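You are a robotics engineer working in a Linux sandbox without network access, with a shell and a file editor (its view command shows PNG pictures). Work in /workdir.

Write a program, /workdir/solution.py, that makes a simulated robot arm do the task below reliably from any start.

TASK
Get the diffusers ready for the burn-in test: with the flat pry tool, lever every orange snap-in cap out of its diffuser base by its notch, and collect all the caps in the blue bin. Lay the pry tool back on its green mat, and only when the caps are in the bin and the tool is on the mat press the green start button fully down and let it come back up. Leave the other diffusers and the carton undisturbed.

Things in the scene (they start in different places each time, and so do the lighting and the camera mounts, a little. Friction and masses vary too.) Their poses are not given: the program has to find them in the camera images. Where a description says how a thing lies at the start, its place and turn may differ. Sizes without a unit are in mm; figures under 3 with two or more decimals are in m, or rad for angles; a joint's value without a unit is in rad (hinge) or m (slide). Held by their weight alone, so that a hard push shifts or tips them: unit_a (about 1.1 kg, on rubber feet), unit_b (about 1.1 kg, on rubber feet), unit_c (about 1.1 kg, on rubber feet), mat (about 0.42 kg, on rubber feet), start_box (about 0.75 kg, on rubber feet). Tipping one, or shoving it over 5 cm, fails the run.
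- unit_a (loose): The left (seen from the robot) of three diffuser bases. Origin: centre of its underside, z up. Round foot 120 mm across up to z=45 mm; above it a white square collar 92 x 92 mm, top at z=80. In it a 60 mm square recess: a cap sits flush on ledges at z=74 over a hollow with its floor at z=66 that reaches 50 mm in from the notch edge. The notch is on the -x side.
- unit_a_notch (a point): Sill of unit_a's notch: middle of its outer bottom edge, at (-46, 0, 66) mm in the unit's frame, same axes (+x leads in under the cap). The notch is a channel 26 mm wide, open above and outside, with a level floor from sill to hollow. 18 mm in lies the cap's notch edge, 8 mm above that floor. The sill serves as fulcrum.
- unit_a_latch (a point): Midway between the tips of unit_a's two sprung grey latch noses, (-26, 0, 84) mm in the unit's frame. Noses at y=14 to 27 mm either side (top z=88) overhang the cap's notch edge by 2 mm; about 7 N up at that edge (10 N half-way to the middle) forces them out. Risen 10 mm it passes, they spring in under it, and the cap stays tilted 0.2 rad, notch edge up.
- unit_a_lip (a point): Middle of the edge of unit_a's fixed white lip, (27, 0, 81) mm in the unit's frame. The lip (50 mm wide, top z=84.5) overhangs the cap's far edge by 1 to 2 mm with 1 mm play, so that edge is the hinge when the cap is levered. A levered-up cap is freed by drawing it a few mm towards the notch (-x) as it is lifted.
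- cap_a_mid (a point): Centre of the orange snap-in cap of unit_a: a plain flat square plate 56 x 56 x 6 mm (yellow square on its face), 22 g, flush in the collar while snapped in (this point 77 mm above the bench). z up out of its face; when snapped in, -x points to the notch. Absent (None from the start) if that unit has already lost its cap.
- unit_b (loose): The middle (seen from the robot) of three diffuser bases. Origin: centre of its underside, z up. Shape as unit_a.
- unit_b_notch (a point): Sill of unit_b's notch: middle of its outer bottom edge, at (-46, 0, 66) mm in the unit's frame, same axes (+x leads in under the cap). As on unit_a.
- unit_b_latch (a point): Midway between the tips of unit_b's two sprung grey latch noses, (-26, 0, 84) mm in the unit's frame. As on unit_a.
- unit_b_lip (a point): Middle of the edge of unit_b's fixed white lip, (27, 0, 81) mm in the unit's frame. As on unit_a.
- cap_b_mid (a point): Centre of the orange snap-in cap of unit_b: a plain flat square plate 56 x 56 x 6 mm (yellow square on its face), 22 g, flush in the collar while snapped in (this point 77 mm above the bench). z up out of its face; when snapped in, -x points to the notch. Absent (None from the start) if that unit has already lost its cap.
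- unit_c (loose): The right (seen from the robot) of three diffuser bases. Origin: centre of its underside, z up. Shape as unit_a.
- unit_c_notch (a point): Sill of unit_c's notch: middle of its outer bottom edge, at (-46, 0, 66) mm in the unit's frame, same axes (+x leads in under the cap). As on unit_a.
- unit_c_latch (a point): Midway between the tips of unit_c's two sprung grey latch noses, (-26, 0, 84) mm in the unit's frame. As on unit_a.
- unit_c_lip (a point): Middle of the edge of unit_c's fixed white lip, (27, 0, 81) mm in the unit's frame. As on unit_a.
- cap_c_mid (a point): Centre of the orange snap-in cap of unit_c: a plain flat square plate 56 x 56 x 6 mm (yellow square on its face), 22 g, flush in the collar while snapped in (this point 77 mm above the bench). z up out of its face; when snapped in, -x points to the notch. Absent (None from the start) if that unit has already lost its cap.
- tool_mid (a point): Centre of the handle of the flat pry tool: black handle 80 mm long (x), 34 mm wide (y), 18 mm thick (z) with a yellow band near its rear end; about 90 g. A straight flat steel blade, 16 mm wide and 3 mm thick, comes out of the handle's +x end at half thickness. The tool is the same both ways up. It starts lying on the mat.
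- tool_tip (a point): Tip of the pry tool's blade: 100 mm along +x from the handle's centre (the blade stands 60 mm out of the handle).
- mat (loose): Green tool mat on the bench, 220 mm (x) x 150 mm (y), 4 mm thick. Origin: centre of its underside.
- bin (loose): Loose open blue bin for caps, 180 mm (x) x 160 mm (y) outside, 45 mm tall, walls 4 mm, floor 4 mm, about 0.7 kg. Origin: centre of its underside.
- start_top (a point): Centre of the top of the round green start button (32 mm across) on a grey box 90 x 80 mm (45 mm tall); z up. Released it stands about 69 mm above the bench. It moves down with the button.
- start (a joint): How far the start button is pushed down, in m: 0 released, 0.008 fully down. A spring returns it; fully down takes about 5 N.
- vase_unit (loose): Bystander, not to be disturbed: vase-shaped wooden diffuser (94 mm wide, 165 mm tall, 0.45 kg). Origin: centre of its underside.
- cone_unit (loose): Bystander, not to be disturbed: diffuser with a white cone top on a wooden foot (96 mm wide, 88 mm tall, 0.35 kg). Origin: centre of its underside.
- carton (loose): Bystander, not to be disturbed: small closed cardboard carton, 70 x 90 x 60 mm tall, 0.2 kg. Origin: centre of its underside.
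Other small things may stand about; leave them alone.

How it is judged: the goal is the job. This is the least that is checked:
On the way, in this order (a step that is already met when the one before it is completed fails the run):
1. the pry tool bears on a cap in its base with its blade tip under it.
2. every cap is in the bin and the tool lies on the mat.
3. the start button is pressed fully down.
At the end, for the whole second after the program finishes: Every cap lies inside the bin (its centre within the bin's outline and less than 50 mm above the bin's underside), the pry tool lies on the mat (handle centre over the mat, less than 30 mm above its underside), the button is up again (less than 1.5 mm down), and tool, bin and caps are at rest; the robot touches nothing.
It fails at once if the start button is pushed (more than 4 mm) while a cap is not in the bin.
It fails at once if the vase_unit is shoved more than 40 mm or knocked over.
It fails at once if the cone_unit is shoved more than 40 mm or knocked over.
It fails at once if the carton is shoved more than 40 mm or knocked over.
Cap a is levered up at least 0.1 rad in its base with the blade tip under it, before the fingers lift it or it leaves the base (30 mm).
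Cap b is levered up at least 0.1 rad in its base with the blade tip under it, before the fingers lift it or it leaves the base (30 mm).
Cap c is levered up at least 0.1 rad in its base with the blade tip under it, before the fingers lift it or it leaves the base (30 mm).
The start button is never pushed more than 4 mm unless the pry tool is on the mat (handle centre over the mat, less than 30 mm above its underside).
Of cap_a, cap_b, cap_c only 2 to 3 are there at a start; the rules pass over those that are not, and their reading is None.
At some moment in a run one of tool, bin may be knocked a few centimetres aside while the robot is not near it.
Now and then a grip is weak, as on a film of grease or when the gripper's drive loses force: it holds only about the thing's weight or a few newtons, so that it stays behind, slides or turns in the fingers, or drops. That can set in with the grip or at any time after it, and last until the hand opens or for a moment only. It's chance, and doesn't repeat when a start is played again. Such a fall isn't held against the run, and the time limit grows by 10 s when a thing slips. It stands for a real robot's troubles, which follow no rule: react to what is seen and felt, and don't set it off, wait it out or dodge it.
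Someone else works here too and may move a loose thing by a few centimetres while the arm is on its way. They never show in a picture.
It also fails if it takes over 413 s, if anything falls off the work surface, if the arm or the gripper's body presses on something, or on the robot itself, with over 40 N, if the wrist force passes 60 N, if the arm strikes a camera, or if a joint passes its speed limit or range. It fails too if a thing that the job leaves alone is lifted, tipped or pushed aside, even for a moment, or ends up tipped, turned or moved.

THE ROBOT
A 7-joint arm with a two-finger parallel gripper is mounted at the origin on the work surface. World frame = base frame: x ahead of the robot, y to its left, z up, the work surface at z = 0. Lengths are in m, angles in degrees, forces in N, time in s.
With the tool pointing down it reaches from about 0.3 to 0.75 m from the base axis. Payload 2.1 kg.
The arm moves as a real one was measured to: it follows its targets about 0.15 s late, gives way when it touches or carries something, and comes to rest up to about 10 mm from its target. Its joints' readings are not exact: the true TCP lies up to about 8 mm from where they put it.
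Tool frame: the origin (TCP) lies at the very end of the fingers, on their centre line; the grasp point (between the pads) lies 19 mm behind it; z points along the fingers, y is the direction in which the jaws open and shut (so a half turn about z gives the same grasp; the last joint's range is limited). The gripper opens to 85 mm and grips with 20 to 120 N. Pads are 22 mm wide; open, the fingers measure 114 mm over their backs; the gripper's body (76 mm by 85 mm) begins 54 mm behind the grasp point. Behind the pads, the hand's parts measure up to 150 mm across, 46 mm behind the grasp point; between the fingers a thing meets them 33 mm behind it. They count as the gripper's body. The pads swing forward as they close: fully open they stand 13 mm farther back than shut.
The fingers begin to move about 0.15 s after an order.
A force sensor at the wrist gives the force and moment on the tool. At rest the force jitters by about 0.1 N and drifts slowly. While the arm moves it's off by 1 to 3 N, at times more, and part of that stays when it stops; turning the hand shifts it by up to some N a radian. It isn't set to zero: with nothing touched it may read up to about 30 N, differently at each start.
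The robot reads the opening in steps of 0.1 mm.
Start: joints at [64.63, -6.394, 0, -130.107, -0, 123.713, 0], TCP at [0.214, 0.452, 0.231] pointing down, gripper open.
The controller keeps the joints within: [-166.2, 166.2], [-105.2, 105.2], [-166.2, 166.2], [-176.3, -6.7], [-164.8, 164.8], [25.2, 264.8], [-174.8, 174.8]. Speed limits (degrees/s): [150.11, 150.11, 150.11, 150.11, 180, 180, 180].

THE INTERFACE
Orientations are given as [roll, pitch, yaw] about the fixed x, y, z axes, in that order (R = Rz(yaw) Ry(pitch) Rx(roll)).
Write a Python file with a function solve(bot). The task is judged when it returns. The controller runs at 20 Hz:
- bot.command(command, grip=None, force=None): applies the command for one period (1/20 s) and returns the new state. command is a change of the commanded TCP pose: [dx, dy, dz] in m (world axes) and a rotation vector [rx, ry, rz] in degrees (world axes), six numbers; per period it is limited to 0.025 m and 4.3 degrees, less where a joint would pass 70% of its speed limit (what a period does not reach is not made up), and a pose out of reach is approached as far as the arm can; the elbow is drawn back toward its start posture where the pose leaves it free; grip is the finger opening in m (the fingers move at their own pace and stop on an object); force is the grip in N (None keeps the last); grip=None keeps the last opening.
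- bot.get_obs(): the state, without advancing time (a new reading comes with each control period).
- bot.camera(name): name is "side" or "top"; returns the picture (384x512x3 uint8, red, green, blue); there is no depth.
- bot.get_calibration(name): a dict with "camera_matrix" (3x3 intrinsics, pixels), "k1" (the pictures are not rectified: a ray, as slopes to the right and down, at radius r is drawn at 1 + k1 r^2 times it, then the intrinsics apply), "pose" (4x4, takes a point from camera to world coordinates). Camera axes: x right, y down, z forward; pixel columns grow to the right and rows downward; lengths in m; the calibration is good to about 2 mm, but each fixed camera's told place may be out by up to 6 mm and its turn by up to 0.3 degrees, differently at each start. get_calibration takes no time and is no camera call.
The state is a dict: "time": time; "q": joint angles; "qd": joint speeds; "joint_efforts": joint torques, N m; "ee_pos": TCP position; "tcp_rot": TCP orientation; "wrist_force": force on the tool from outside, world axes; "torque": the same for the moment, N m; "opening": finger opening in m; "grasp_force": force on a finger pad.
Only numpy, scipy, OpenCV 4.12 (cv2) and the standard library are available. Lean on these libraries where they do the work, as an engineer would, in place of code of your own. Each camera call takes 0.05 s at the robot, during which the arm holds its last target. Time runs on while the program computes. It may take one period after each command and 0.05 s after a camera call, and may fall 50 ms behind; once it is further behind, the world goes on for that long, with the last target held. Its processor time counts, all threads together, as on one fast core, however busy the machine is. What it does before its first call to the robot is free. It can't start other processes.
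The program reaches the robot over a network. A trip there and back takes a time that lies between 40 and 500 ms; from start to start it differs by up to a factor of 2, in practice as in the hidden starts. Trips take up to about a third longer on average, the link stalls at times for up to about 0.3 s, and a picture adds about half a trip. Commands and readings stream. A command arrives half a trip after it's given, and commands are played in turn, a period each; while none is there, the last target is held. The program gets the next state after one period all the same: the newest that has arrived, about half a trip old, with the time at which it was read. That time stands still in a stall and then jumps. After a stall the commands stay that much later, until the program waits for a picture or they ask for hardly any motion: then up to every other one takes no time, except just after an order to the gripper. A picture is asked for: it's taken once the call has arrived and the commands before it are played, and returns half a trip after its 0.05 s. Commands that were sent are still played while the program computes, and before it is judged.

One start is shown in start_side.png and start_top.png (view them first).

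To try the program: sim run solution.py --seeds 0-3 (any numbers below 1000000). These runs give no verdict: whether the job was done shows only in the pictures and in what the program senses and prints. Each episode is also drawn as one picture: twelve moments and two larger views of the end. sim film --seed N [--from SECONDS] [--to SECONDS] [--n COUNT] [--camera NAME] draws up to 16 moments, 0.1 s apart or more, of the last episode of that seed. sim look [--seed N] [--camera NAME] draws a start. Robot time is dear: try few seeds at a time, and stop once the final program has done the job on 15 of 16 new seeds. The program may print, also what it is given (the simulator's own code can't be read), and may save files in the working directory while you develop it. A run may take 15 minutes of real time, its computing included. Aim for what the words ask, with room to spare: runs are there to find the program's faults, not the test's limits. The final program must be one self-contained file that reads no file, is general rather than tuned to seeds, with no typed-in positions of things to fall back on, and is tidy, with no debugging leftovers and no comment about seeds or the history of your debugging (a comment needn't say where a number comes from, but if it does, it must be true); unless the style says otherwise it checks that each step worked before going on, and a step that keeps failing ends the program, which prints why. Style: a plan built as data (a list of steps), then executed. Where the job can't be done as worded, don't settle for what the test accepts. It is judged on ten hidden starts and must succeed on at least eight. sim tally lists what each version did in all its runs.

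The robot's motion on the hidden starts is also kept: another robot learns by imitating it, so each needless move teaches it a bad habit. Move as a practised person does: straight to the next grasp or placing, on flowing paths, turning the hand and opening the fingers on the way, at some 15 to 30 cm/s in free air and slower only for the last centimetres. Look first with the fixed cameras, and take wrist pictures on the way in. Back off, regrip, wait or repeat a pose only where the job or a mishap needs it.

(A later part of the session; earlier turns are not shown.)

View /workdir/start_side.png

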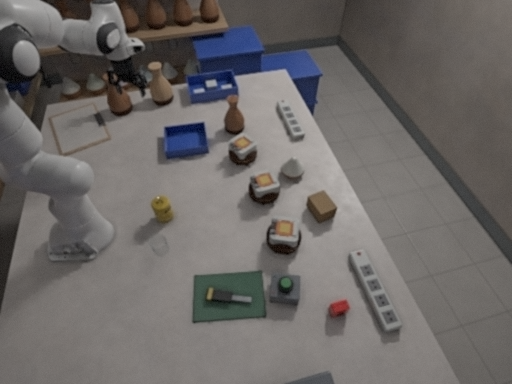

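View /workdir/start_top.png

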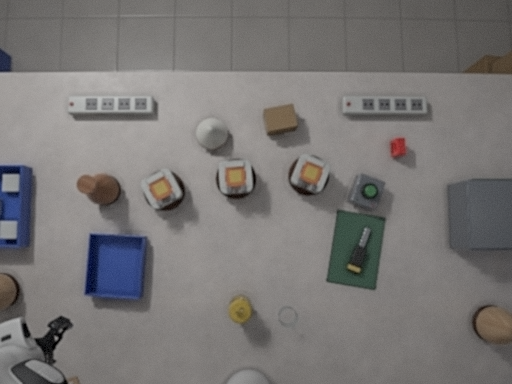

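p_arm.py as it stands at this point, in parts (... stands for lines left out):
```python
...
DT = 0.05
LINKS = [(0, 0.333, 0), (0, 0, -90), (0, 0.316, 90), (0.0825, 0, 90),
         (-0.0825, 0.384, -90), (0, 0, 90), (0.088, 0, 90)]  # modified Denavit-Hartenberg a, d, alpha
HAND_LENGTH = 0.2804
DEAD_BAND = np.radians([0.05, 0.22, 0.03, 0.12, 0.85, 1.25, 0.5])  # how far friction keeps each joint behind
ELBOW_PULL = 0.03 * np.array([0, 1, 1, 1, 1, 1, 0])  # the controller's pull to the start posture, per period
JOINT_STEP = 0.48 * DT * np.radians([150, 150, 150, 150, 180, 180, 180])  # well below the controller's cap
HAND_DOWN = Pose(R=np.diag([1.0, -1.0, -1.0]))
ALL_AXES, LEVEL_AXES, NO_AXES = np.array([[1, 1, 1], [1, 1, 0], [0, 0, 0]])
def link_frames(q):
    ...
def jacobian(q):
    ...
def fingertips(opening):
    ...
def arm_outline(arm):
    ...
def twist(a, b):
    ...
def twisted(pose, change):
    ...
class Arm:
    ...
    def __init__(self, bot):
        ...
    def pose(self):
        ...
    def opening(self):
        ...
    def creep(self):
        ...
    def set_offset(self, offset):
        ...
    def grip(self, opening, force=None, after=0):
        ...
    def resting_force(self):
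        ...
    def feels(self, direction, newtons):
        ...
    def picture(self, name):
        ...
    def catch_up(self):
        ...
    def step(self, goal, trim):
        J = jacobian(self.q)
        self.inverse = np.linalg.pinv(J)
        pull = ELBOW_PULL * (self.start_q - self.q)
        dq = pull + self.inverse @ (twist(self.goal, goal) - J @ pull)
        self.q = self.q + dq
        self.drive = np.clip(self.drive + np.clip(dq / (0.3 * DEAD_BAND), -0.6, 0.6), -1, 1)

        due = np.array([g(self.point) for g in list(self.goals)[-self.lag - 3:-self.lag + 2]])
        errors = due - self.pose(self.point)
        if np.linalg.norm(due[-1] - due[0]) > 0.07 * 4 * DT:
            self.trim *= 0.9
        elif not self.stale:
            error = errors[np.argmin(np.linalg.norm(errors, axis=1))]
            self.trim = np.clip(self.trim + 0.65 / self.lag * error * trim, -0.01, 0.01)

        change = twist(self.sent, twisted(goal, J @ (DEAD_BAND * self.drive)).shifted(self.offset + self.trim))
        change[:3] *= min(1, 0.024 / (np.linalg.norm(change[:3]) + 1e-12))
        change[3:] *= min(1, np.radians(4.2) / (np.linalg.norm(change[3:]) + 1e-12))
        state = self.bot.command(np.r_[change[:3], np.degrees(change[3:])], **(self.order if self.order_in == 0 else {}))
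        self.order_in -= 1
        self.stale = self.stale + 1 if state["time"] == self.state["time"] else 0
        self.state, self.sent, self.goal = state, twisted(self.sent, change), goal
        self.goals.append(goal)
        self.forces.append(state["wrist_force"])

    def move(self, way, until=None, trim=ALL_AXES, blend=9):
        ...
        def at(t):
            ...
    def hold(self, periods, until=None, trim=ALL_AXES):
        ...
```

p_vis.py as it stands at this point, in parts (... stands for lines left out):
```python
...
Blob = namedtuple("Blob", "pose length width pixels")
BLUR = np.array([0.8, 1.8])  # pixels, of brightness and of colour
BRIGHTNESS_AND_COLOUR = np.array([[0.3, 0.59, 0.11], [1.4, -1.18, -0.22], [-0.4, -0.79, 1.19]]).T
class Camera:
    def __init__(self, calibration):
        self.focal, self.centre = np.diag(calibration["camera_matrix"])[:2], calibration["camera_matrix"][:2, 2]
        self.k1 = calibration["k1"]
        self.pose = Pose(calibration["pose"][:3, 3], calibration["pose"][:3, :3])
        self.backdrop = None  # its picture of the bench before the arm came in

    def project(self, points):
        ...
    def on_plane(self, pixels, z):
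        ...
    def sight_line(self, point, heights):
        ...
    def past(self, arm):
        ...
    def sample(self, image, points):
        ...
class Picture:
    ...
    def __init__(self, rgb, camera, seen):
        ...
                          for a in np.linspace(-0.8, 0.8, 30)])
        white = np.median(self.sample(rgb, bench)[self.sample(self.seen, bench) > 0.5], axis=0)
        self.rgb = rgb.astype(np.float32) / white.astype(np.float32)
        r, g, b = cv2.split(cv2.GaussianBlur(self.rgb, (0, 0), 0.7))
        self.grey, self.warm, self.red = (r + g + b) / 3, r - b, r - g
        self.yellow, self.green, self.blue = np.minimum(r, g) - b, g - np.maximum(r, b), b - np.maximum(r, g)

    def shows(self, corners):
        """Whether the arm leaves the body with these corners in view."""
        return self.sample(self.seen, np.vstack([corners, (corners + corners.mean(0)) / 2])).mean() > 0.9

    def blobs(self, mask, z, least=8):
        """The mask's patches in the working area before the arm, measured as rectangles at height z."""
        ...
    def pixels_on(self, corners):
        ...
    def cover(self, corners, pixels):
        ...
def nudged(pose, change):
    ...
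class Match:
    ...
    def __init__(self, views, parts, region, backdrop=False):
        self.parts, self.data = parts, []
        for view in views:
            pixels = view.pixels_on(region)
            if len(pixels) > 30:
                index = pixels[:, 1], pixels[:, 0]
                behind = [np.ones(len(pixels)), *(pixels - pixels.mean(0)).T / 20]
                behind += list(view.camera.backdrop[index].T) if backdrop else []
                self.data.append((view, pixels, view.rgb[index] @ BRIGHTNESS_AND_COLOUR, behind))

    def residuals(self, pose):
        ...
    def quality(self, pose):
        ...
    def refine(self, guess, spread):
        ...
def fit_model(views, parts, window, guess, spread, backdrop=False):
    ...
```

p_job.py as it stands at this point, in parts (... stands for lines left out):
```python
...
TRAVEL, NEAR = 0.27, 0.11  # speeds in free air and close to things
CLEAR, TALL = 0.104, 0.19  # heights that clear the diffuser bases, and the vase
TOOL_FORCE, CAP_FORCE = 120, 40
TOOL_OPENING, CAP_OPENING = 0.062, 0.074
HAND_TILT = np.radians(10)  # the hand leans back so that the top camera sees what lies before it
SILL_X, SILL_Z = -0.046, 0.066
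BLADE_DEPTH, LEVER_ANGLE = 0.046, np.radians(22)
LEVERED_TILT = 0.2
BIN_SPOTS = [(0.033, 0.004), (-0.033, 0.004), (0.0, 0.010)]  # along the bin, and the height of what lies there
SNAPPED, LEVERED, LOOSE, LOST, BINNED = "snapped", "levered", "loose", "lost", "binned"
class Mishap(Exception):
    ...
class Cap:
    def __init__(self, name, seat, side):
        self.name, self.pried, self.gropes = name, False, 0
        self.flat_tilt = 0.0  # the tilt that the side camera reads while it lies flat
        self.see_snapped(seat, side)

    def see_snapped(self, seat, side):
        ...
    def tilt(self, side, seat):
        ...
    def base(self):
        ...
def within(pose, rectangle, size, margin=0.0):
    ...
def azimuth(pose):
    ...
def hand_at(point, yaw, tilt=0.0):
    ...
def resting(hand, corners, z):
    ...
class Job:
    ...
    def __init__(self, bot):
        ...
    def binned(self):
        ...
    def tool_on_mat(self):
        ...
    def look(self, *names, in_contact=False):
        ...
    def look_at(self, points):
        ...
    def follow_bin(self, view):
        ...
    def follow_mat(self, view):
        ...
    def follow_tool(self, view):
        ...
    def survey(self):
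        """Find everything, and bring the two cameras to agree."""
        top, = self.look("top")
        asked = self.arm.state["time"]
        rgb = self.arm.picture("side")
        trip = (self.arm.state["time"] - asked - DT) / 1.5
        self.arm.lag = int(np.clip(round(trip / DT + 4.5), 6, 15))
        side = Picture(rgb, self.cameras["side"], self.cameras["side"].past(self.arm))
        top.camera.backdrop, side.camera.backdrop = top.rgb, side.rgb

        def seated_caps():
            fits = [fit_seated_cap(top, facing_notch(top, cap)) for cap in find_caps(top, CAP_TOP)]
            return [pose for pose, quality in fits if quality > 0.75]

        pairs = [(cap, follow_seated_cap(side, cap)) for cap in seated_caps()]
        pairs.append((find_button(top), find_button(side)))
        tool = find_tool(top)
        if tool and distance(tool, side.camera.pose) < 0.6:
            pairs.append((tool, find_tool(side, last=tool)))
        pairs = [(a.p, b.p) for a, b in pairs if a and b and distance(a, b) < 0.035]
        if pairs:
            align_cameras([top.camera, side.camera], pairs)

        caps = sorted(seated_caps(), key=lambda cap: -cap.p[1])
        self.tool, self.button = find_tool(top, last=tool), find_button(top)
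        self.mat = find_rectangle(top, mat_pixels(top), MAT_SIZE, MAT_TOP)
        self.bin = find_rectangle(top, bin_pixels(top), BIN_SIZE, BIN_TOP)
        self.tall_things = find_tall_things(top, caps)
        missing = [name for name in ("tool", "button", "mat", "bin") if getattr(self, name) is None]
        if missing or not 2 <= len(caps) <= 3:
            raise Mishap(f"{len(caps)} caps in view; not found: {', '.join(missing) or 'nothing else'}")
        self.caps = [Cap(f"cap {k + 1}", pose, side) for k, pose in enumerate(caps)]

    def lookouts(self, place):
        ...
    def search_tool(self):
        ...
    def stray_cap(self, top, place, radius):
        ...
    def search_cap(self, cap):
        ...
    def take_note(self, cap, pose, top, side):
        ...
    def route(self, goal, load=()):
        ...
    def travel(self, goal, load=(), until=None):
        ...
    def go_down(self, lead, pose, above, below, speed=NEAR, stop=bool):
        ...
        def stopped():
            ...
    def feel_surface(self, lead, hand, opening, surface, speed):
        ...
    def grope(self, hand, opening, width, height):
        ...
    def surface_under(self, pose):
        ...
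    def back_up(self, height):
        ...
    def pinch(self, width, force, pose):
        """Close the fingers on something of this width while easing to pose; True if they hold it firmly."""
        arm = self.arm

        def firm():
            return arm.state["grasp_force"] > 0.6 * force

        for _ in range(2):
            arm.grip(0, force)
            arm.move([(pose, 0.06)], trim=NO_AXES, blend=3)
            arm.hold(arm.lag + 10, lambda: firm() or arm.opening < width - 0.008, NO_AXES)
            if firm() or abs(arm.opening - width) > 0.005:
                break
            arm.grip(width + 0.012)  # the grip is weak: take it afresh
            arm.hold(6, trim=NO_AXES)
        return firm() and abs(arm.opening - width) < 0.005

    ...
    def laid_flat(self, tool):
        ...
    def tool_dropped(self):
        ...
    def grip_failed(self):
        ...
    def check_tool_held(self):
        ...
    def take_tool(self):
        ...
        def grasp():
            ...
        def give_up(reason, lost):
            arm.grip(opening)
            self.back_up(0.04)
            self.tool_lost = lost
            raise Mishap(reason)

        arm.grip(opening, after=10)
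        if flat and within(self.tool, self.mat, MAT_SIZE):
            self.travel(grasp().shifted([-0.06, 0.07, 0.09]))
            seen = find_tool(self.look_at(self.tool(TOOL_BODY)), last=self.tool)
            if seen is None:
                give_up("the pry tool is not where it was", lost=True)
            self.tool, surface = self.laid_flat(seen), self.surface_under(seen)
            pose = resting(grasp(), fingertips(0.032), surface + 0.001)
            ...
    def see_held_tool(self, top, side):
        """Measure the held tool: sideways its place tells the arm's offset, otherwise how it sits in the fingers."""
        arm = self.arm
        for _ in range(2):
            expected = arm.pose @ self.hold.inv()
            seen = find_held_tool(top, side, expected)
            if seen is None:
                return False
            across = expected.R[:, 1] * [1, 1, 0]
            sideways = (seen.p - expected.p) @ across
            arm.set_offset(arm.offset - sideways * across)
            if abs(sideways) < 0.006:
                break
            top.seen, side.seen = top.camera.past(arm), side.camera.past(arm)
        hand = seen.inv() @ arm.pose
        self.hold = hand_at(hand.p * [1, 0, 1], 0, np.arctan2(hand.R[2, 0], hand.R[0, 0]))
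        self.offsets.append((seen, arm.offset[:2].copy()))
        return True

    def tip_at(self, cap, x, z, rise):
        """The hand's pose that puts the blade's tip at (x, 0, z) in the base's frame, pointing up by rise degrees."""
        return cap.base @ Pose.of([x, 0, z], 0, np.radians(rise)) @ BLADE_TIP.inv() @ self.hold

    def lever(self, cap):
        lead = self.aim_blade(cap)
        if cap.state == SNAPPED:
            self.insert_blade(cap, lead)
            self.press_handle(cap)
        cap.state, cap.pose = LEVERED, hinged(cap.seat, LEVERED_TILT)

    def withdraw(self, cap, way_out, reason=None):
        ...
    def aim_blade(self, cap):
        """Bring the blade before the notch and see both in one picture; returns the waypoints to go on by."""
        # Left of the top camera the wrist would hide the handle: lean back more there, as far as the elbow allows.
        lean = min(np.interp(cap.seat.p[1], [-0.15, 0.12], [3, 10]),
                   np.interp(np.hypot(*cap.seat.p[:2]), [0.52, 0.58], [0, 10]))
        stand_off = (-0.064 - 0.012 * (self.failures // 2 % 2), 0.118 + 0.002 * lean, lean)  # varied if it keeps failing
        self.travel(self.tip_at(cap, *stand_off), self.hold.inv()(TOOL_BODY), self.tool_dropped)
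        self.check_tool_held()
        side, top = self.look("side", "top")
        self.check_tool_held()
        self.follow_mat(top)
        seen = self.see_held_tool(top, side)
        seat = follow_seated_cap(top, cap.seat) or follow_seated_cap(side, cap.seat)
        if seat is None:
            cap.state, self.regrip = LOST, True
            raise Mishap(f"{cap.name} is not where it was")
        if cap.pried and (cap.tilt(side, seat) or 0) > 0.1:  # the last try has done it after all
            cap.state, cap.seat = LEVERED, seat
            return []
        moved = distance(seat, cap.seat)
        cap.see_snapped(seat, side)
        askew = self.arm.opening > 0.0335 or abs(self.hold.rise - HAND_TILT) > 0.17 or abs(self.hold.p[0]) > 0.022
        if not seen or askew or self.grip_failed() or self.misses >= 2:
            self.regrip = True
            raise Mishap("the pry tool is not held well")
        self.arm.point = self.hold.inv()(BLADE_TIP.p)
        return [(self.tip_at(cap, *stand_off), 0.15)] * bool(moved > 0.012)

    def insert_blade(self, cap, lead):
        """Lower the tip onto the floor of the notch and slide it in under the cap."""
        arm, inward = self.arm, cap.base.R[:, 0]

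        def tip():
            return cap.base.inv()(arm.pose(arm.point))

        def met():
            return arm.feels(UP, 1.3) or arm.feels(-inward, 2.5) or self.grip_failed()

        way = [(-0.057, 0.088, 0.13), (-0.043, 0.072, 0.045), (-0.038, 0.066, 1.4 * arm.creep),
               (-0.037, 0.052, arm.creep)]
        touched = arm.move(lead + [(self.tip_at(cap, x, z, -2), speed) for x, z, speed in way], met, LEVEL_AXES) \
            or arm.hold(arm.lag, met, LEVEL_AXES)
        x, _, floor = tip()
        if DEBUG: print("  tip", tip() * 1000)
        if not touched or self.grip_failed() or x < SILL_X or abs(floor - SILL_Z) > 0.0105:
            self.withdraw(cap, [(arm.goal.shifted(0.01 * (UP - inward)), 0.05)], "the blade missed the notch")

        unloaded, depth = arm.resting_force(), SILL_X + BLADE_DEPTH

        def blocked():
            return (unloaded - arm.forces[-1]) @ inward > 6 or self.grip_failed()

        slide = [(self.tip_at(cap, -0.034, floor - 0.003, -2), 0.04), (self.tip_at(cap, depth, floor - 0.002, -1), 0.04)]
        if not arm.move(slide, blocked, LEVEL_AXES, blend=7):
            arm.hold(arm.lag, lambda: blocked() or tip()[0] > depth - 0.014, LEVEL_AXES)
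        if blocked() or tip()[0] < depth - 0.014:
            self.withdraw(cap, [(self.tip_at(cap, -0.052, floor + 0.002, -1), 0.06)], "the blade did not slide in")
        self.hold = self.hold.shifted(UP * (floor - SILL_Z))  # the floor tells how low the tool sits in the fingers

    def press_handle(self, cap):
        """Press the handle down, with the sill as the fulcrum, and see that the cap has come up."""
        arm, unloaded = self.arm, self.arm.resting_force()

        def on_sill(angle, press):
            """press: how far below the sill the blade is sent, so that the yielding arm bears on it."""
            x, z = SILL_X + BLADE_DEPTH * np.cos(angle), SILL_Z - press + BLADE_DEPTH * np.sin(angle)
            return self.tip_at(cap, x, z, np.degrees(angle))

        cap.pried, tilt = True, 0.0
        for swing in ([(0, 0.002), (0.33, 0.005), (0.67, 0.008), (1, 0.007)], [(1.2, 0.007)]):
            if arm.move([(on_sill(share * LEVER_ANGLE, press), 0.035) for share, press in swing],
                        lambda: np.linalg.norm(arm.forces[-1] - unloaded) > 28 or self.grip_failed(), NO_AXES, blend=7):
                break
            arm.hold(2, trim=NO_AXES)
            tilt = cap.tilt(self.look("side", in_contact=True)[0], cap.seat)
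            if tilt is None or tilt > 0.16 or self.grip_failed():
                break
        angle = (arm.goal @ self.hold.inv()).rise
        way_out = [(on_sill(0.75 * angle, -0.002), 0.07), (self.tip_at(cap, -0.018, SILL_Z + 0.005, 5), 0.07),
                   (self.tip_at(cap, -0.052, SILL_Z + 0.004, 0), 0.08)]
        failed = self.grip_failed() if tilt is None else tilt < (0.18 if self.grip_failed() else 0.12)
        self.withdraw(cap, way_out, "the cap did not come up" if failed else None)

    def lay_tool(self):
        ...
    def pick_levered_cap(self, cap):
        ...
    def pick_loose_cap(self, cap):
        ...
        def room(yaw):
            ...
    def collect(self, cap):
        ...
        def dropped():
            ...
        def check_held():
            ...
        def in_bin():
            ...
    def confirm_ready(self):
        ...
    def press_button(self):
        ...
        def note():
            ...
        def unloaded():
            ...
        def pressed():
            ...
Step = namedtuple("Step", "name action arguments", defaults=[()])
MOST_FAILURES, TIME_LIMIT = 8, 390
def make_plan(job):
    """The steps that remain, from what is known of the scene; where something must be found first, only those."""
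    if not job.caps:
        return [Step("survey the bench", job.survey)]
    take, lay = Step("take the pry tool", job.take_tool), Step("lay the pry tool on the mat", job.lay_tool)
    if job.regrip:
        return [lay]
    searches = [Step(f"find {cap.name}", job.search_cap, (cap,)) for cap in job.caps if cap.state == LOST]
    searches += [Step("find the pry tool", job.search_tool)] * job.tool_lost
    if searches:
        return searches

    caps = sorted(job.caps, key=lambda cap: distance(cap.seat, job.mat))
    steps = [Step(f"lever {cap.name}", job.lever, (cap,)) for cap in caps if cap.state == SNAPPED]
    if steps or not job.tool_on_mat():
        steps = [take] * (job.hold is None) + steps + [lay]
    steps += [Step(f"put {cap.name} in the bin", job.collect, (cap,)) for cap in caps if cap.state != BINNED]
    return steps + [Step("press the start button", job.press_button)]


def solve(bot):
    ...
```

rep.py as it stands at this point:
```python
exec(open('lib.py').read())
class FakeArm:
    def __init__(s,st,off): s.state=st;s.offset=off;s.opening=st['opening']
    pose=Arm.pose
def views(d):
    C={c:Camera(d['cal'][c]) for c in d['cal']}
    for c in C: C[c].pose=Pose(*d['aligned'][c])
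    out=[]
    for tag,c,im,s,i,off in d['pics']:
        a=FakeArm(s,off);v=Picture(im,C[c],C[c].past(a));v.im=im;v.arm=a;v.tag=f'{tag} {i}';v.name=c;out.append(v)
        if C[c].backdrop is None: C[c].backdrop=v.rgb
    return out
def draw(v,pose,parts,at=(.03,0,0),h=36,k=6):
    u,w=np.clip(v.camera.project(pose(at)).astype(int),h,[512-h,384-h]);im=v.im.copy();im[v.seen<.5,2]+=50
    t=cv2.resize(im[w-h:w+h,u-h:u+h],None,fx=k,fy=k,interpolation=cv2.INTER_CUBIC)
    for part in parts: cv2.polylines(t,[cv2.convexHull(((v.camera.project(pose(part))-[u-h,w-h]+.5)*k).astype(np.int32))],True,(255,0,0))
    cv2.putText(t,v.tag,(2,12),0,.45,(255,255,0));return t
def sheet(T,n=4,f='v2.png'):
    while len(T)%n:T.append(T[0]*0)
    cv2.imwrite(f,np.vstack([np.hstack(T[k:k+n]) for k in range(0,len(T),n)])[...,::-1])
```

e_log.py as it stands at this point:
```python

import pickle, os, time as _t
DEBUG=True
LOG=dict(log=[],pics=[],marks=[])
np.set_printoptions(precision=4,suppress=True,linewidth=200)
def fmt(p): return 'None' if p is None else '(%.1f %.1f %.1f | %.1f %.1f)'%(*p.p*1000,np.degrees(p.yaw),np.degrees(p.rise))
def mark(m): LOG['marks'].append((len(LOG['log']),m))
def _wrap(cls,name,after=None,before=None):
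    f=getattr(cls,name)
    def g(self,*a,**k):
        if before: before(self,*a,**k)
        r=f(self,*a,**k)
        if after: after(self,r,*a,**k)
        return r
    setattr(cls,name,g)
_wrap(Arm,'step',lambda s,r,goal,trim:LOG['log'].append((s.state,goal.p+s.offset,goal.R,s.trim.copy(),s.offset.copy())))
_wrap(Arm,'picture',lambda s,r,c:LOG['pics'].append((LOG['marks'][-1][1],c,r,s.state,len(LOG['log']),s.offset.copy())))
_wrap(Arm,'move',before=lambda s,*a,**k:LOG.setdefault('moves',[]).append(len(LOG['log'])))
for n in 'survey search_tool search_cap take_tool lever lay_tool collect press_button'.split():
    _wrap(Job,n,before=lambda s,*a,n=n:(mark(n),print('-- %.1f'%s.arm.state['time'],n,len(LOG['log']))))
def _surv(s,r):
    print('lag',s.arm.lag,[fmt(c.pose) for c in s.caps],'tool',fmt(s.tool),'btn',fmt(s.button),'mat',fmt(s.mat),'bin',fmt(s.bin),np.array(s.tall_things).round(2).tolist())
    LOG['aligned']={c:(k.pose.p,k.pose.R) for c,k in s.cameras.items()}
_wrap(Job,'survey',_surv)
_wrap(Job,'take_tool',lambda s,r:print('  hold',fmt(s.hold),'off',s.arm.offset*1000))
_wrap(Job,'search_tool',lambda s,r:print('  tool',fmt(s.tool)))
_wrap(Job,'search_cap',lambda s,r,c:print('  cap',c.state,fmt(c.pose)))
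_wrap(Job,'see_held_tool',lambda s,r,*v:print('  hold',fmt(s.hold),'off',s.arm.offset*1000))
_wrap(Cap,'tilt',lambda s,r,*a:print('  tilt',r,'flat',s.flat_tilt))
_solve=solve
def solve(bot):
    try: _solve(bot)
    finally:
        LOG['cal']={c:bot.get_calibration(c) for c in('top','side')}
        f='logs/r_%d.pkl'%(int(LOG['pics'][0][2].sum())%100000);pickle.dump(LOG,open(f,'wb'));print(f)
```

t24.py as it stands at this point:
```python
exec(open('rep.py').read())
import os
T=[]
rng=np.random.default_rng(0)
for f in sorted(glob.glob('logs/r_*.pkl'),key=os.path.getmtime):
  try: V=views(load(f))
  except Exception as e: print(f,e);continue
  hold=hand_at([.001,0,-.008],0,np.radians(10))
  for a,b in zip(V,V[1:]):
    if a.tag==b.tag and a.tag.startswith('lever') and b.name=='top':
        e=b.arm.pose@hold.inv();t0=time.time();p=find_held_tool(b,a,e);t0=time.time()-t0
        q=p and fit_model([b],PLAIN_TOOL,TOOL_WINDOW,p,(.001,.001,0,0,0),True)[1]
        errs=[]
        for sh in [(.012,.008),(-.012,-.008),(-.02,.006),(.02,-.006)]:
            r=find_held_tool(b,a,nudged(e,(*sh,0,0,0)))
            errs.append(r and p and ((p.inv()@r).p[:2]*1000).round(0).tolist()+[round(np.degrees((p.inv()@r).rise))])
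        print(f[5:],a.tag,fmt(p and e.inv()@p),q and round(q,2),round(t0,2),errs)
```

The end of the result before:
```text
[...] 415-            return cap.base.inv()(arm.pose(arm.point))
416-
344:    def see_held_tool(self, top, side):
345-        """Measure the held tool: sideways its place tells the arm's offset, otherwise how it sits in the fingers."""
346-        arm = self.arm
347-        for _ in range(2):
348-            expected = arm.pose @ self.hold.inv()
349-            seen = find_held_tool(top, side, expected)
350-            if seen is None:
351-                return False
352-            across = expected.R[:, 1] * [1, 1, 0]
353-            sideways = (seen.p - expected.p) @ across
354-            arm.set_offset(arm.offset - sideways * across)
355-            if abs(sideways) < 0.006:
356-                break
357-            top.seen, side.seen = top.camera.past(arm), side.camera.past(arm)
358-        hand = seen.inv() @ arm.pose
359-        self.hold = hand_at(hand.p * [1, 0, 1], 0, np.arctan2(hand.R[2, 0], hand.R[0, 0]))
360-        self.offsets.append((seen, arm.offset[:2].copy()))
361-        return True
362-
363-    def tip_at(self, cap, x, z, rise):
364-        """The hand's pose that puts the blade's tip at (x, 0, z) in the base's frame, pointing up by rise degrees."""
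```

```bash
cd /workdir && python3 - <<'E'
s=open('p_arm.py').read()
old=s[s.index("        due = np.array([g(self.point)"):s.index("        change = twist(self.sent")]
new='''        # The goals that may be showing in the readings now; after a stall of the link they show later.
        due = np.array([g(self.point) for g in list(self.goals)[-self.lag - 9:-self.lag + 2]])
        errors = due - self.pose(self.point)
        if np.linalg.norm(due[-1] - due[-5]) > 0.07 * 4 * DT:
            self.trim *= 0.9
        elif not self.stale:
            error = errors[np.argmin(np.linalg.norm(errors, axis=1))]
            self.trim = np.clip(self.trim + 0.65 / self.lag * error * trim, -0.01, 0.01)

'''
s=s.replace(old,new)
open('p_arm.py','w').write(s)

s=open('p_vis.py').read()
s=s.replace('''    def shows(self, corners):''','''    def backdrop(self, index):
        """What lies behind the arm's load at these pixels: the camera's first picture, but the bin where it is now."""
        first = self.camera.first
        bench = np.where(first.blue[index][:, None] > 0.03, 1, first.rgb[index])
        return np.where(self.blue[index][:, None] > 0.03, self.rgb[index], bench)

    def shows(self, corners):''')
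s=s.replace("self.backdrop = None  # its picture","self.first = None  # its picture")
s=s.replace("list(view.camera.backdrop[index].T)","list(view.backdrop(index).T)")
open('p_vis.py','w').write(s)

s=open('p_job.py').read()
s=s.replace("top.camera.backdrop, side.camera.backdrop = top.rgb, side.rgb","top.camera.first, side.camera.first = top, side")
s=s.replace('''            arm.grip(0, force)
            arm.move([(pose, 0.06)], trim=NO_AXES, blend=3)
            arm.hold(arm.lag + 10,''','''            arm.grip(0, force, after=4)  # once the fingertips are off the surface that they have felt for
            arm.move([(pose, 0.06)], trim=NO_AXES, blend=3)
            arm.hold(arm.lag + 18,''')
s=s.replace('''            if seen is None:
                return False
            across = expected.R[:, 1] * [1, 1, 0]
''','''            across = expected.R[:, 1] * [1, 1, 0]
            if seen is None or abs((seen.p - expected.p - arm.offset) @ across) > 0.018:
                return False
''')
s=s.replace("arm.hold(arm.lag, lambda: blocked() or","arm.hold(arm.lag + 8, lambda: blocked() or")
s=s.replace('''        self.follow_mat(top)
        seen = self.see_held_tool''','''        self.follow_mat(top)
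        self.follow_bin(side if distance(self.bin, side.camera.pose) < 0.6 else top)
        seen = self.see_held_tool''')
s=s.replace('''            raise Mishap("the pry tool is not held well")
''','''            raise Mishap("the pry tool is not held well")
        if self.bin_in_way(cap):
            raise Mishap("the bin stands where the handle has to go")
''')
s=s.replace('''    def lever(self, cap):''','''    def bin_gap(self, cap, behind):
        """On which side of the line before a notch the bin stands, and how near it comes up to so far behind."""
        side = np.sign(cap.base.inv()(self.bin.p)[1])
        x, y, _ = cap.base.inv()(self.bin(grid(range(-90, 91, 5), range(-80, 81, 5), 0))).T
        return side, np.min(side * y[(-behind < x) & (x < -0.06)], initial=1)

    def bin_in_way(self, cap):
        return self.bin_gap(cap, 0.146)[1] < 0.03 + 0.012 * min(cap.pries, 1)

    def nudge_bin(self, cap):
        """Sweep the held tool sideways across the room before a notch, pushing the bin out of it."""
        arm, (side, gap) = self.arm, self.bin_gap(cap, 0.225)
        start, end = (self.tip_at(cap, -0.078, 0.03, -2).shifted(side * y * cap.base.R[:, 1]) for y in (gap - 0.045, 0.048))
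        load = self.hold.inv()(TOOL_BODY)
        blocked = self.go_down(self.route(resting(start, load, CLEAR), load), start, 0, 0, 4 * arm.creep, self.tool_dropped)
        unloaded = arm.resting_force()
        if not blocked:
            blocked = arm.move([(end, 0.06)], lambda: np.linalg.norm(arm.forces[-1] - unloaded) > 15, NO_AXES)
        clear = arm.goal.shifted(-0.012 * side * cap.base.R[:, 1])
        self.way_out = [(clear, 0.06), (resting(clear, load, 0.07), NEAR)]
        self.check_tool_held()
        if blocked:
            raise Mishap("the pry tool met something hard")

    def lever(self, cap):''')
s=s.replace("self.name, self.pried, self.gropes = name, False, 0","self.name = name\n        self.pries = self.gropes = 0  # tries at levering it, and at picking it up after a fall")
s=s.replace("        cap.pried, tilt = True, 0.0\n","        cap.pries, tilt = cap.pries + 1, 0.0\n").replace("cap.pried","cap.pries")
s=s.replace('''    steps = [Step(f"lever {cap.name}", job.lever, (cap,)) for cap in caps if cap.state == SNAPPED]
''','''    steps = []
    for cap in (cap for cap in caps if cap.state == SNAPPED):
        steps += [Step(f"push the bin clear of {cap.name}", job.nudge_bin, (cap,))] * bool(job.bin_in_way(cap))
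        steps += [Step(f"lever {cap.name}", job.lever, (cap,))]
''')
open('p_job.py','w').write(s)
s=open('rep.py').read()
s=s.replace("if C[c].backdrop is None: C[c].backdrop=v.rgb","if C[c].first is None: C[c].first=v")
open('rep.py','w').write(s)
s=open('e_log.py').read()
s=s.replace("take_tool lever lay_tool","take_tool nudge_bin lever lay_tool").replace("_solve=solve","_wrap(Job,'bin_gap',lambda s,r,c,b:r[1]<.07 and print('  gap',r,fmt(s.bin)))\n_solve=solve")
open('e_log.py','w').write(s)
E
python3 t24.py
```

```text
r_52332.pkl lever 150 (-2.5 -2.7 0.4 | 0.0 -0.0) 0.96 0.21 [[0.0, -0.0, 0], [-0.0, 0.0, 0], [-1.0, -0.0, 0], [0.0, 0.0, 0]]
r_52332.pkl lever 331 (-2.2 1.1 0.3 | -0.0 0.0) 0.96 0.05 [[0.0, 0.0, 0], [-0.0, 0.0, 0], [-0.0, -0.0, 0], [0.0, 0.0, 0]]
r_52332.pkl lever 510 (-1.4 -0.4 0.1 | -0.0 -0.0) 0.91 0.15 [[0.0, -0.0, 0], [-0.0, -0.0, 0], [-0.0, -0.0, 0], [0.0, 0.0, 0]]
r_95767.pkl lever 140 (-1.9 -4.6 0.3 | -0.0 -0.0) 0.94 0.05 [[-0.0, -1.0, 0], [-0.0, 0.0, 0], [-0.0, -1.0, 0], [-0.0, 0.0, 0]]
r_95767.pkl lever 327 (-3.0 1.4 0.2 | 0.0 -0.0) 0.95 0.07 [[0.0, -0.0, 0], [0.0, 0.0, 0], [0.0, -0.0, 0], [0.0, 0.0, 0]]
r_95767.pkl lever 547 (-1.4 -2.3 0.1 | 0.0 0.0) 0.96 0.07 [[-0.0, -0.0, 0], [-0.0, -0.0, 0], [-0.0, 0.0, 0], [0.0, 0.0, 0]]
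r_32849.pkl lever 147 (-1.1 -2.1 0.2 | -0.0 -0.0) 0.89 0.08 [[0.0, -0.0, 0], [-1.0, -0.0, 0], [-3.0, -0.0, 0], [0.0, -0.0, 0]]
r_32849.pkl lever 318 (-2.8 1.2 0.3 | 0.0 0.0) 0.95 0.05 [[0.0, 0.0, 0], [-0.0, 0.0, 0], [-1.0, -0.0, 0], [0.0, 0.0, 0]]
r_32849.pkl lever 486 (-3.4 -0.5 0.1 | 0.0 -0.0) 0.95 0.18 [[-0.0, -0.0, 0], [0.0, 0.0, 0], [-0.0, -0.0, 0], [0.0, -0.0, 0]]
r_56731.pkl lever 195 (-2.3 1.5 0.2 | -0.0 -0.0) 0.95 0.07 [[0.0, -0.0, 0], [-1.0, -0.0, 0], [-1.0, -0.0, 0], [0.0, -0.0, 0]]
r_56731.pkl lever 365 (2.3 -1.0 -0.4 | 0.0 -0.0) 0.88 0.06 [[0.0, -0.0, 0], [-1.0, -0.0, 0], [-6.0, -0.0, 0], [0.0, 0.0, 0]]
r_15432.pkl lever 184 (-2.2 3.2 0.1 | 0.0 0.0) 0.92 0.06 [[0.0, 0.0, 0], [0.0, -0.0, 0], [-0.0, -1.0, 0], [0.0, 0.0, 0]]
r_15432.pkl lever 239 (-1.8 -0.2 0.1 | 0.0 0.0) 0.9 0.07 [[0.0, 0.0, 0], [-1.0, -1.0, 0], [-0.0, 0.0, 0], [0.0, -0.0, 0]]
r_15432.pkl lever 389 (-2.1 -2.2 0.2 | 0.0 -0.0) 0.96 0.11 [[0.0, -0.0, 0], [-1.0, 0.0, 0], [-1.0, -0.0, 0], [0.0, 0.0, 0]]
r_15432.pkl lever 545 (0.4 -1.4 -0.1 | 0.0 -0.0) 0.96 0.08 [[-0.0, -0.0, 0], [1.0, 0.0, 0], [-6.0, -0.0, 0], [-0.0, 0.0, 0]]
r_1118.pkl lever 151 (-0.5 -3.6 0.1 | 0.0 0.0) 0.89 0.22 [[0.0, -0.0, 0], [-0.0, -0.0, 0], [0.0, -0.0, 0], [0.0, -0.0, 0]]
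r_1118.pkl lever 327 (-7.5 11.9 1.0 | -0.0 0.0) 0.97 0.11 [[-14.0, 3.0, 25], [-12.0, -13.0, 0], [-29.0, -2.0, -77], [44.0, -26.0, 0]]
r_1118.pkl lever 720 (-1.3 -2.8 0.1 | 0.0 -0.0) 0.95 0.05 [[0.0, -0.0, 0], [-0.0, 0.0, 0], [-0.0, 0.0, 0], [0.0, 0.0, 0]]
r_1118.pkl lever 898 (-0.9 1.6 0.0 | 0.0 -0.0) 0.93 0.12 [[0.0, -0.0, 0], [-0.0, 0.0, 0], [0.0, 0.0, 0], [0.0, 0.0, 0]]
r_87728.pkl lever 151 (-0.6 -4.4 0.1 | -0.0 -0.0) 0.96 0.05 [[-0.0, -0.0, 0], [-0.0, -0.0, 0], [0.0, -0.0, 0], [0.0, -0.0, 0]]
r_87728.pkl lever 394 (-6.4 0.9 1.1 | -0.0 -0.0) 0.98 0.08 [[0.0, -0.0, 0], [-0.0, 0.0, 0], [-2.0, 0.0, 0], [23.0, 2.0, 0]]
r_87728.pkl lever 575 (-6.7 -1.5 0.3 | -0.0 -0.0) 0.9 0.09 [[-0.0, -0.0, 0], [-0.0, 0.0, 0], [-0.0, -0.0, 0], [0.0, 0.0, 0]]
r_18240.pkl lever 194 (-1.6 3.8 0.1 | 0.0 0.0) 0.94 0.17 [[0.0, -0.0, 0], [0.0, 1.0, 0], [0.0, -0.0, 0], [0.0, 0.0, 0]]
r_18240.pkl lever 332 (-2.1 -0.6 0.1 | -0.0 -0.0) 0.94 0.1 [[0.0, -0.0, 0], [-0.0, 0.0, 0], [-0.0, -0.0, 0], [0.0, 0.0, 0]]
r_18240.pkl lever 573 (-2.7 -0.4 0.1 | -0.0 -0.0) 0.93 0.07 [[0.0, -0.0, 0], [-0.0, 0.0, 0], [0.0, -0.0, 0], [0.0, 0.0, 0]]
r_18240.pkl lever 774 (-2.8 1.9 0.4 | -0.0 -0.0) 0.96 0.05 [[0.0, -0.0, 0], [-0.0, 0.0, 0], [-0.0, -0.0, 0], [0.0, 0.0, 0]]
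r_18240.pkl lever 916 (3.8 1.1 12.6 | -0.0 -3.5) 0.94 0.09 [[0.0, 0.0, 0], [0.0, 0.0, 0], [-0.0, -0.0, 0], [0.0, 0.0, 0]]
r_18240.pkl lever 1008 (3.6 0.6 13.1 | -0.0 -4.1) 0.96 0.1 [[-0.0, -0.0, 0], [0.0, 0.0, 0], [-0.0, -0.0, 0], [-0.0, 0.0, 0]]
r_18240.pkl lever 1389 (-2.3 -0.6 6.3 | 0.0 -6.4) 0.96 0.09 [[-0.0, -0.0, 0], [0.0, 0.0, 0], [-0.0, -0.0, 0], [0.0, 0.0, 0]]
r_8272.pkl lever 163 (-0.8 -0.1 0.1 | -0.0 -0.0) 0.93 0.04 [[0.0, -0.0, 0], [0.0, 0.0, 0], [0.0, -0.0, 0], [0.0, 0.0, 0]]
r_8272.pkl lever 293 (-5.9 -15.1 0.9 | 0.0 0.0) 0.61 0.28 [[0.0, -1.0, 0], [-0.0, -3.0, 0], [0.0, -0.0, 0], [63.0, -2.0, 0]]
r_8272.pkl lever 689 (-4.0 0.0 0.7 | 0.0 -0.0) 0.94 0.05 [[0.0, -0.0, 0], [0.0, 0.0, 0], [0.0, -0.0, 0], [0.0, 0.0, 0]]
r_8272.pkl lever 867 (-4.1 -1.7 0.5 | 0.0 -0.0) 0.97 0.04 [[-0.0, -0.0, 0], [-0.0, 0.0, 0], [-0.0, -0.0, 0], [0.0, 0.0, 0]]
r_8272.pkl lever 1039 (-5.4 0.6 0.2 | -0.0 -0.0) 0.94 0.11 [[-0.0, -0.0, 0], [-0.0, 0.0, 0], [-1.0, -0.0, 0], [0.0, 0.0, 0]]
r_8272.pkl lever 2019 (-4.4 -0.1 0.5 | -0.0 -0.0) 0.97 0.04 [[0.0, -0.0, 0], [-0.0, 0.0, 0], [-0.0, -0.0, 0], [0.0, 0.0, 0]]
r_33470.pkl lever 181 (-2.3 0.2 0.1 | -0.0 -0.0) 0.93 0.08 [[0.0, 0.0, 0], [-0.0, -0.0, 0], [-0.0, -0.0, 0], [0.0, 0.0, 0]]
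r_33470.pkl lever 335 (-2.3 1.5 0.2 | 0.0 -0.0) 0.93 0.06 [[-0.0, -0.0, 0], [-0.0, -0.0, 0], [-1.0, -0.0, 0], [0.0, -0.0, 0]]
r_15406.pkl lever 190 (-1.7 -3.3 0.1 | 0.0 0.0) 0.9 0.06 [[0.0, -0.0, 0], [-0.0, 0.0, 0], [0.0, 0.0, 0], [0.0, 0.0, 0]]
r_15406.pkl lever 358 (-1.5 -0.5 0.2 | -0.0 -0.0) 0.94 0.05 [[0.0, -0.0, 0], [-0.0, 0.0, 0], [-0.0, -0.0, 0], [0.0, 0.0, 0]]
r_17748.pkl lever 150 (-2.7 -1.7 0.5 | -0.0 -0.0) 0.93 0.13 [[0.0, -0.0, 0], [-0.0, -0.0, 0], [0.0, -0.0, 0], [0.0, 0.0, 0]]
r_17748.pkl lever 324 (-2.5 1.6 0.1 | -0.0 0.0) 0.91 0.11 [[0.0, -0.0, 0], [0.0, 0.0, 0], [-0.0, -0.0, 0], [0.0, -0.0, 0]]
r_94599.pkl lever 141 (-4.3 -2.6 0.7 | -0.0 0.0) 0.9 0.13 [[0.0, -0.0, 0], [-0.0, 0.0, 0], [-0.0, 0.0, 0], [0.0, 0.0, 0]]
r_94599.pkl lever 319 (-7.9 1.4 0.3 | -0.0 0.0) 0.97 0.09 [[-0.0, 0.0, 0], [-0.0, 0.0, 0], [-0.0, 0.0, 0], [-0.0, 0.0, 0]]
r_94599.pkl lever 486 (-10.2 0.9 -12.4 | -0.0 -9.1) 0.94 0.12 [[0.0, -0.0, 0], [-0.0, 0.0, 0], [-0.0, 0.0, 0], [0.0, -0.0, 0]]
r_94599.pkl lever 650 (-15.8 -2.1 -14.5 | -0.1 -18.8) 0.97 0.15 [[0.0, -0.0, 0], [1.0, -0.0, -1], [-0.0, 0.0, 0], [-1.0, 1.0, 1]]
r_94599.pkl lever 914 (-4.4 1.7 0.0 | 0.0 -0.0) 0.97 0.11 [[-0.0, 0.0, 0], [0.0, 0.0, 0], [0.0, 0.0, 0], [-0.0, 0.0, 0]]
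r_94599.pkl lever 1178 (-6.2 -0.6 0.3 | -0.0 0.0) 0.96 0.07 [[0.0, 0.0, 0], [-0.0, 0.0, 0], [-0.0, 0.0, 0], [0.0, 0.0, 0]]
r_94599.pkl lever 1340 (-8.8 -0.2 -12.4 | -0.0 -9.8) 0.94 0.13 [[0.0, -0.0, 0], [0.0, -0.0, 0], [-0.0, -0.0, -1], [0.0, -0.0, 0]]
r_94599.pkl lever 1425 (-12.3 -1.0 -13.7 | -0.0 -11.0) 0.97 0.13 [[-0.0, 0.0, 0], [0.0, -0.0, -1], [-0.0, 0.0, 0], [0.0, 0.0, 1]]
r_94599.pkl lever 1691 (-0.5 -0.9 -11.5 | -0.0 -12.4) 0.97 0.21 [[-0.0, 0.0, 0], [0.0, -0.0, -1], [-0.0, 0.0, 0], [0.0, -0.0, 0]]
```

```bash
cd /workdir && cat > t31.py <<'E'
exec(open('rep.py').read());DEBUG=True
T=[];V=views(load('logs/r_94599.pkl'))
for a,b in zip(V,V[1:]):
    if a.tag==b.tag and a.tag in('lever 914','lever 1691','lever 319','lever 1178') and b.name=='top':
        hold=hand_at([.001,0,-.008],0,np.radians(10 if a.tag in('lever 319','lever 1178') else 8.2))
        e=b.arm.pose@hold.inv();p=find_held_tool(b,a,e);print(a.tag,fmt(e.inv()@p))
        T+=[draw(a,e,[]),draw(a,p,PLAIN_TOOL)]
sheet(T)
E
python3 t31.py
```

View /workdir/v2.png

```text
held top 0.97 (-7.9 1.4 0.3 | -0.0 0.0)
     side 0.933 0.937 (-2.3 0.0 -9.5 | 0.0 0.0) (-2.6 0.0 -13.9 | 0.0 -2.3)
lever 319 (-7.9 1.4 0.3 | -0.0 0.0)
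held top 0.97 (-4.1 2.0 0.2 | -0.0 -0.0)
     side 0.878 0.884 (-3.1 -0.0 -10.0 | -0.0 0.0) (-3.4 -0.0 -10.3 | -0.0 0.7)
lever 914 (-4.1 2.0 0.2 | -0.0 -0.0)
held top 0.96 (-6.2 -0.6 0.3 | -0.0 0.0)
     side 0.915 0.919 (-3.2 0.0 -6.1 | 0.0 -0.0) (-4.0 0.0 -12.6 | 0.0 -4.3)
lever 1178 (-6.2 -0.6 0.3 | -0.0 0.0)
held top 0.96 (-1.2 3.4 0.0 | -0.0 0.0)
     side 0.934 0.962 (-3.0 0.0 -6.4 | 0.0 0.0) (-6.4 -0.0 -35.3 | -0.0 -13.4)
lever 1691 (-0.6 -0.9 -12.3 | -0.0 -13.4)
```

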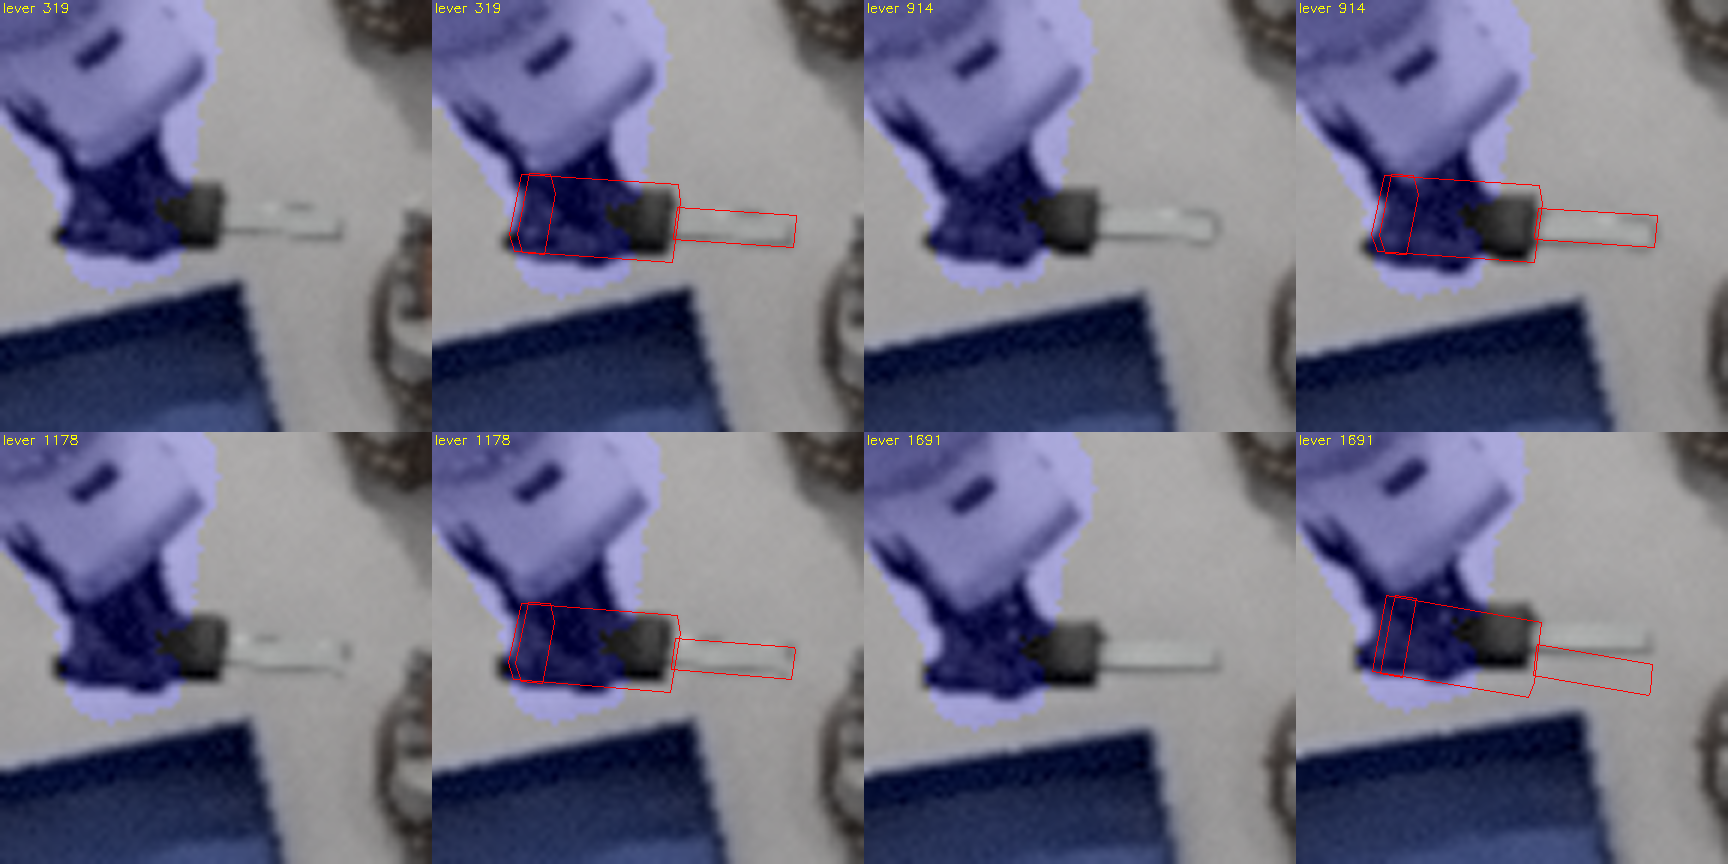

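```bash
cd /workdir && cat > t32.py <<'E'
exec(open('rep.py').read())
import os,io,contextlib
DEBUG=True
for f in sorted(glob.glob('logs/r_*.pkl'),key=os.path.getmtime):
  V=views(load(f))
  for a,b in zip(V,V[1:]):
    if a.tag==b.tag and a.tag.startswith('lever') and b.name=='top' and .028<b.arm.opening<.035:
      for r in (8.2,10):
        e=b.arm.pose@hand_at([.002,0,-.008],0,np.radians(r)).inv();o=io.StringIO()
        with contextlib.redirect_stdout(o): p=find_held_tool(b,a,e)
        l=o.getvalue().split('\n')[1].split();u,t=float(l[1]),float(l[2]);turn=float(l[-1][:-1])
        if abs(turn)>3.4: print(f[5:],a.tag,r,'ratio %.2f'%((1-t)/(1-u)),u,t,'turn',turn,'tip dz',l[-4])
E
python3 t32.py
```

```text
r_52332.pkl lever 510 8.2 ratio 0.99 0.831 0.833 turn 3.5 tip dz 4.0
r_52332.pkl lever 510 10 ratio 0.98 0.828 0.832 turn 4.6 tip dz 7.2
r_32849.pkl lever 147 10 ratio 0.84 0.864 0.886 turn 4.3 tip dz 2.8
r_56731.pkl lever 195 10 ratio 0.84 0.905 0.92 turn 4.0 tip dz 2.0
r_56731.pkl lever 365 8.2 ratio 0.91 0.873 0.885 turn -3.7 tip dz -2.1
r_15432.pkl lever 184 8.2 ratio 0.87 0.953 0.959 turn -4.0 tip dz -6.8
r_15432.pkl lever 239 8.2 ratio 0.83 0.941 0.951 turn -4.6 tip dz -9.9
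r_15432.pkl lever 389 8.2 ratio 0.84 0.906 0.921 turn -12.6 tip dz -28.3
r_15432.pkl lever 389 10 ratio 0.91 0.913 0.921 turn -11.2 tip dz -25.8
r_15432.pkl lever 545 8.2 ratio 0.98 0.889 0.891 turn -9.0 tip dz -14.3
r_15432.pkl lever 545 10 ratio 0.98 0.89 0.892 turn -7.5 tip dz -12.3
r_1118.pkl lever 898 10 ratio 0.92 0.878 0.888 turn 4.1 tip dz -0.1
r_87728.pkl lever 394 10 ratio 0.91 0.872 0.883 turn 3.7 tip dz 2.4
r_87728.pkl lever 575 8.2 ratio 0.91 0.876 0.887 turn -11.4 tip dz -21.9
r_87728.pkl lever 575 10 ratio 0.89 0.874 0.888 turn -10.0 tip dz -19.1
r_18240.pkl lever 194 10 ratio 0.98 0.894 0.896 turn -10.3 tip dz -19.2
r_18240.pkl lever 332 8.2 ratio 0.86 0.864 0.883 turn 10.2 tip dz 8.7
r_18240.pkl lever 332 10 ratio 0.87 0.864 0.882 turn 11.8 tip dz 11.7
r_18240.pkl lever 573 8.2 ratio 0.92 0.893 0.902 turn 6.4 tip dz 4.3
r_18240.pkl lever 573 10 ratio 0.95 0.888 0.894 turn 6.1 tip dz 4.7
r_18240.pkl lever 774 8.2 ratio 0.66 0.917 0.945 turn -4.7 tip dz -2.5
r_18240.pkl lever 916 8.2 ratio 0.49 0.903 0.952 turn -5.2 tip dz 3.9
r_18240.pkl lever 916 10 ratio 0.64 0.919 0.948 turn -3.5 tip dz 7.0
r_18240.pkl lever 1008 8.2 ratio 0.50 0.893 0.947 turn -5.8 tip dz 2.9
r_18240.pkl lever 1008 10 ratio 0.59 0.902 0.942 turn -4.1 tip dz 6.1
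r_18240.pkl lever 1389 8.2 ratio 0.57 0.889 0.937 turn -8.2 tip dz -8.0
r_18240.pkl lever 1389 10 ratio 0.66 0.903 0.936 turn -6.4 tip dz -5.0
r_8272.pkl lever 163 8.2 ratio 0.74 0.873 0.906 turn -3.7 tip dz -3.5
r_8272.pkl lever 689 8.2 ratio 0.72 0.87 0.907 turn -3.6 tip dz -2.5
r_8272.pkl lever 867 8.2 ratio 0.67 0.91 0.94 turn -3.8 tip dz -2.9
r_8272.pkl lever 1039 8.2 ratio 0.80 0.831 0.865 turn -20.4 tip dz -34.5
r_8272.pkl lever 1039 10 ratio 0.80 0.829 0.864 turn -19.3 tip dz -32.5
r_8272.pkl lever 2019 8.2 ratio 0.64 0.899 0.935 turn -4.3 tip dz -4.6
r_15406.pkl lever 190 8.2 ratio 0.95 0.935 0.938 turn -5.4 tip dz -12.6
r_15406.pkl lever 190 10 ratio 0.98 0.919 0.921 turn -4.3 tip dz -10.3
r_15406.pkl lever 358 8.2 ratio 0.70 0.902 0.931 turn -4.5 tip dz 0.3
r_17748.pkl lever 150 10 ratio 0.93 0.905 0.912 turn 5.7 tip dz 4.8
r_17748.pkl lever 324 10 ratio 1.04 0.931 0.928 turn -13.0 tip dz -23.7
r_94599.pkl lever 141 8.2 ratio 0.92 0.894 0.902 turn -3.6 tip dz -6.8
r_94599.pkl lever 319 8.2 ratio 0.91 0.931 0.937 turn -4.0 tip dz -17.0
r_94599.pkl lever 486 8.2 ratio 0.61 0.936 0.961 turn -11.1 tip dz -32.5
r_94599.pkl lever 486 10 ratio 0.71 0.945 0.961 turn -9.1 tip dz -28.6
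r_94599.pkl lever 650 8.2 ratio 0.39 0.769 0.909 turn -20.4 tip dz -51.9
r_94599.pkl lever 650 10 ratio 0.41 0.771 0.907 turn -18.8 tip dz -48.9
r_94599.pkl lever 1178 8.2 ratio 0.92 0.912 0.919 turn -5.7 tip dz -15.5
r_94599.pkl lever 1178 10 ratio 0.95 0.915 0.919 turn -4.3 tip dz -12.6
r_94599.pkl lever 1340 8.2 ratio 0.61 0.924 0.954 turn -12.0 tip dz -33.5
r_94599.pkl lever 1340 10 ratio 0.70 0.934 0.954 turn -9.8 tip dz -29.7
r_94599.pkl lever 1425 8.2 ratio 0.52 0.809 0.9 turn -13.1 tip dz -38.2
r_94599.pkl lever 1425 10 ratio 0.54 0.812 0.899 turn -10.9 tip dz -34.4
r_94599.pkl lever 1691 8.2 ratio 0.58 0.934 0.962 turn -13.4 tip dz -35.2
r_94599.pkl lever 1691 10 ratio 0.60 0.937 0.962 turn -12.4 tip dz -32.9
```

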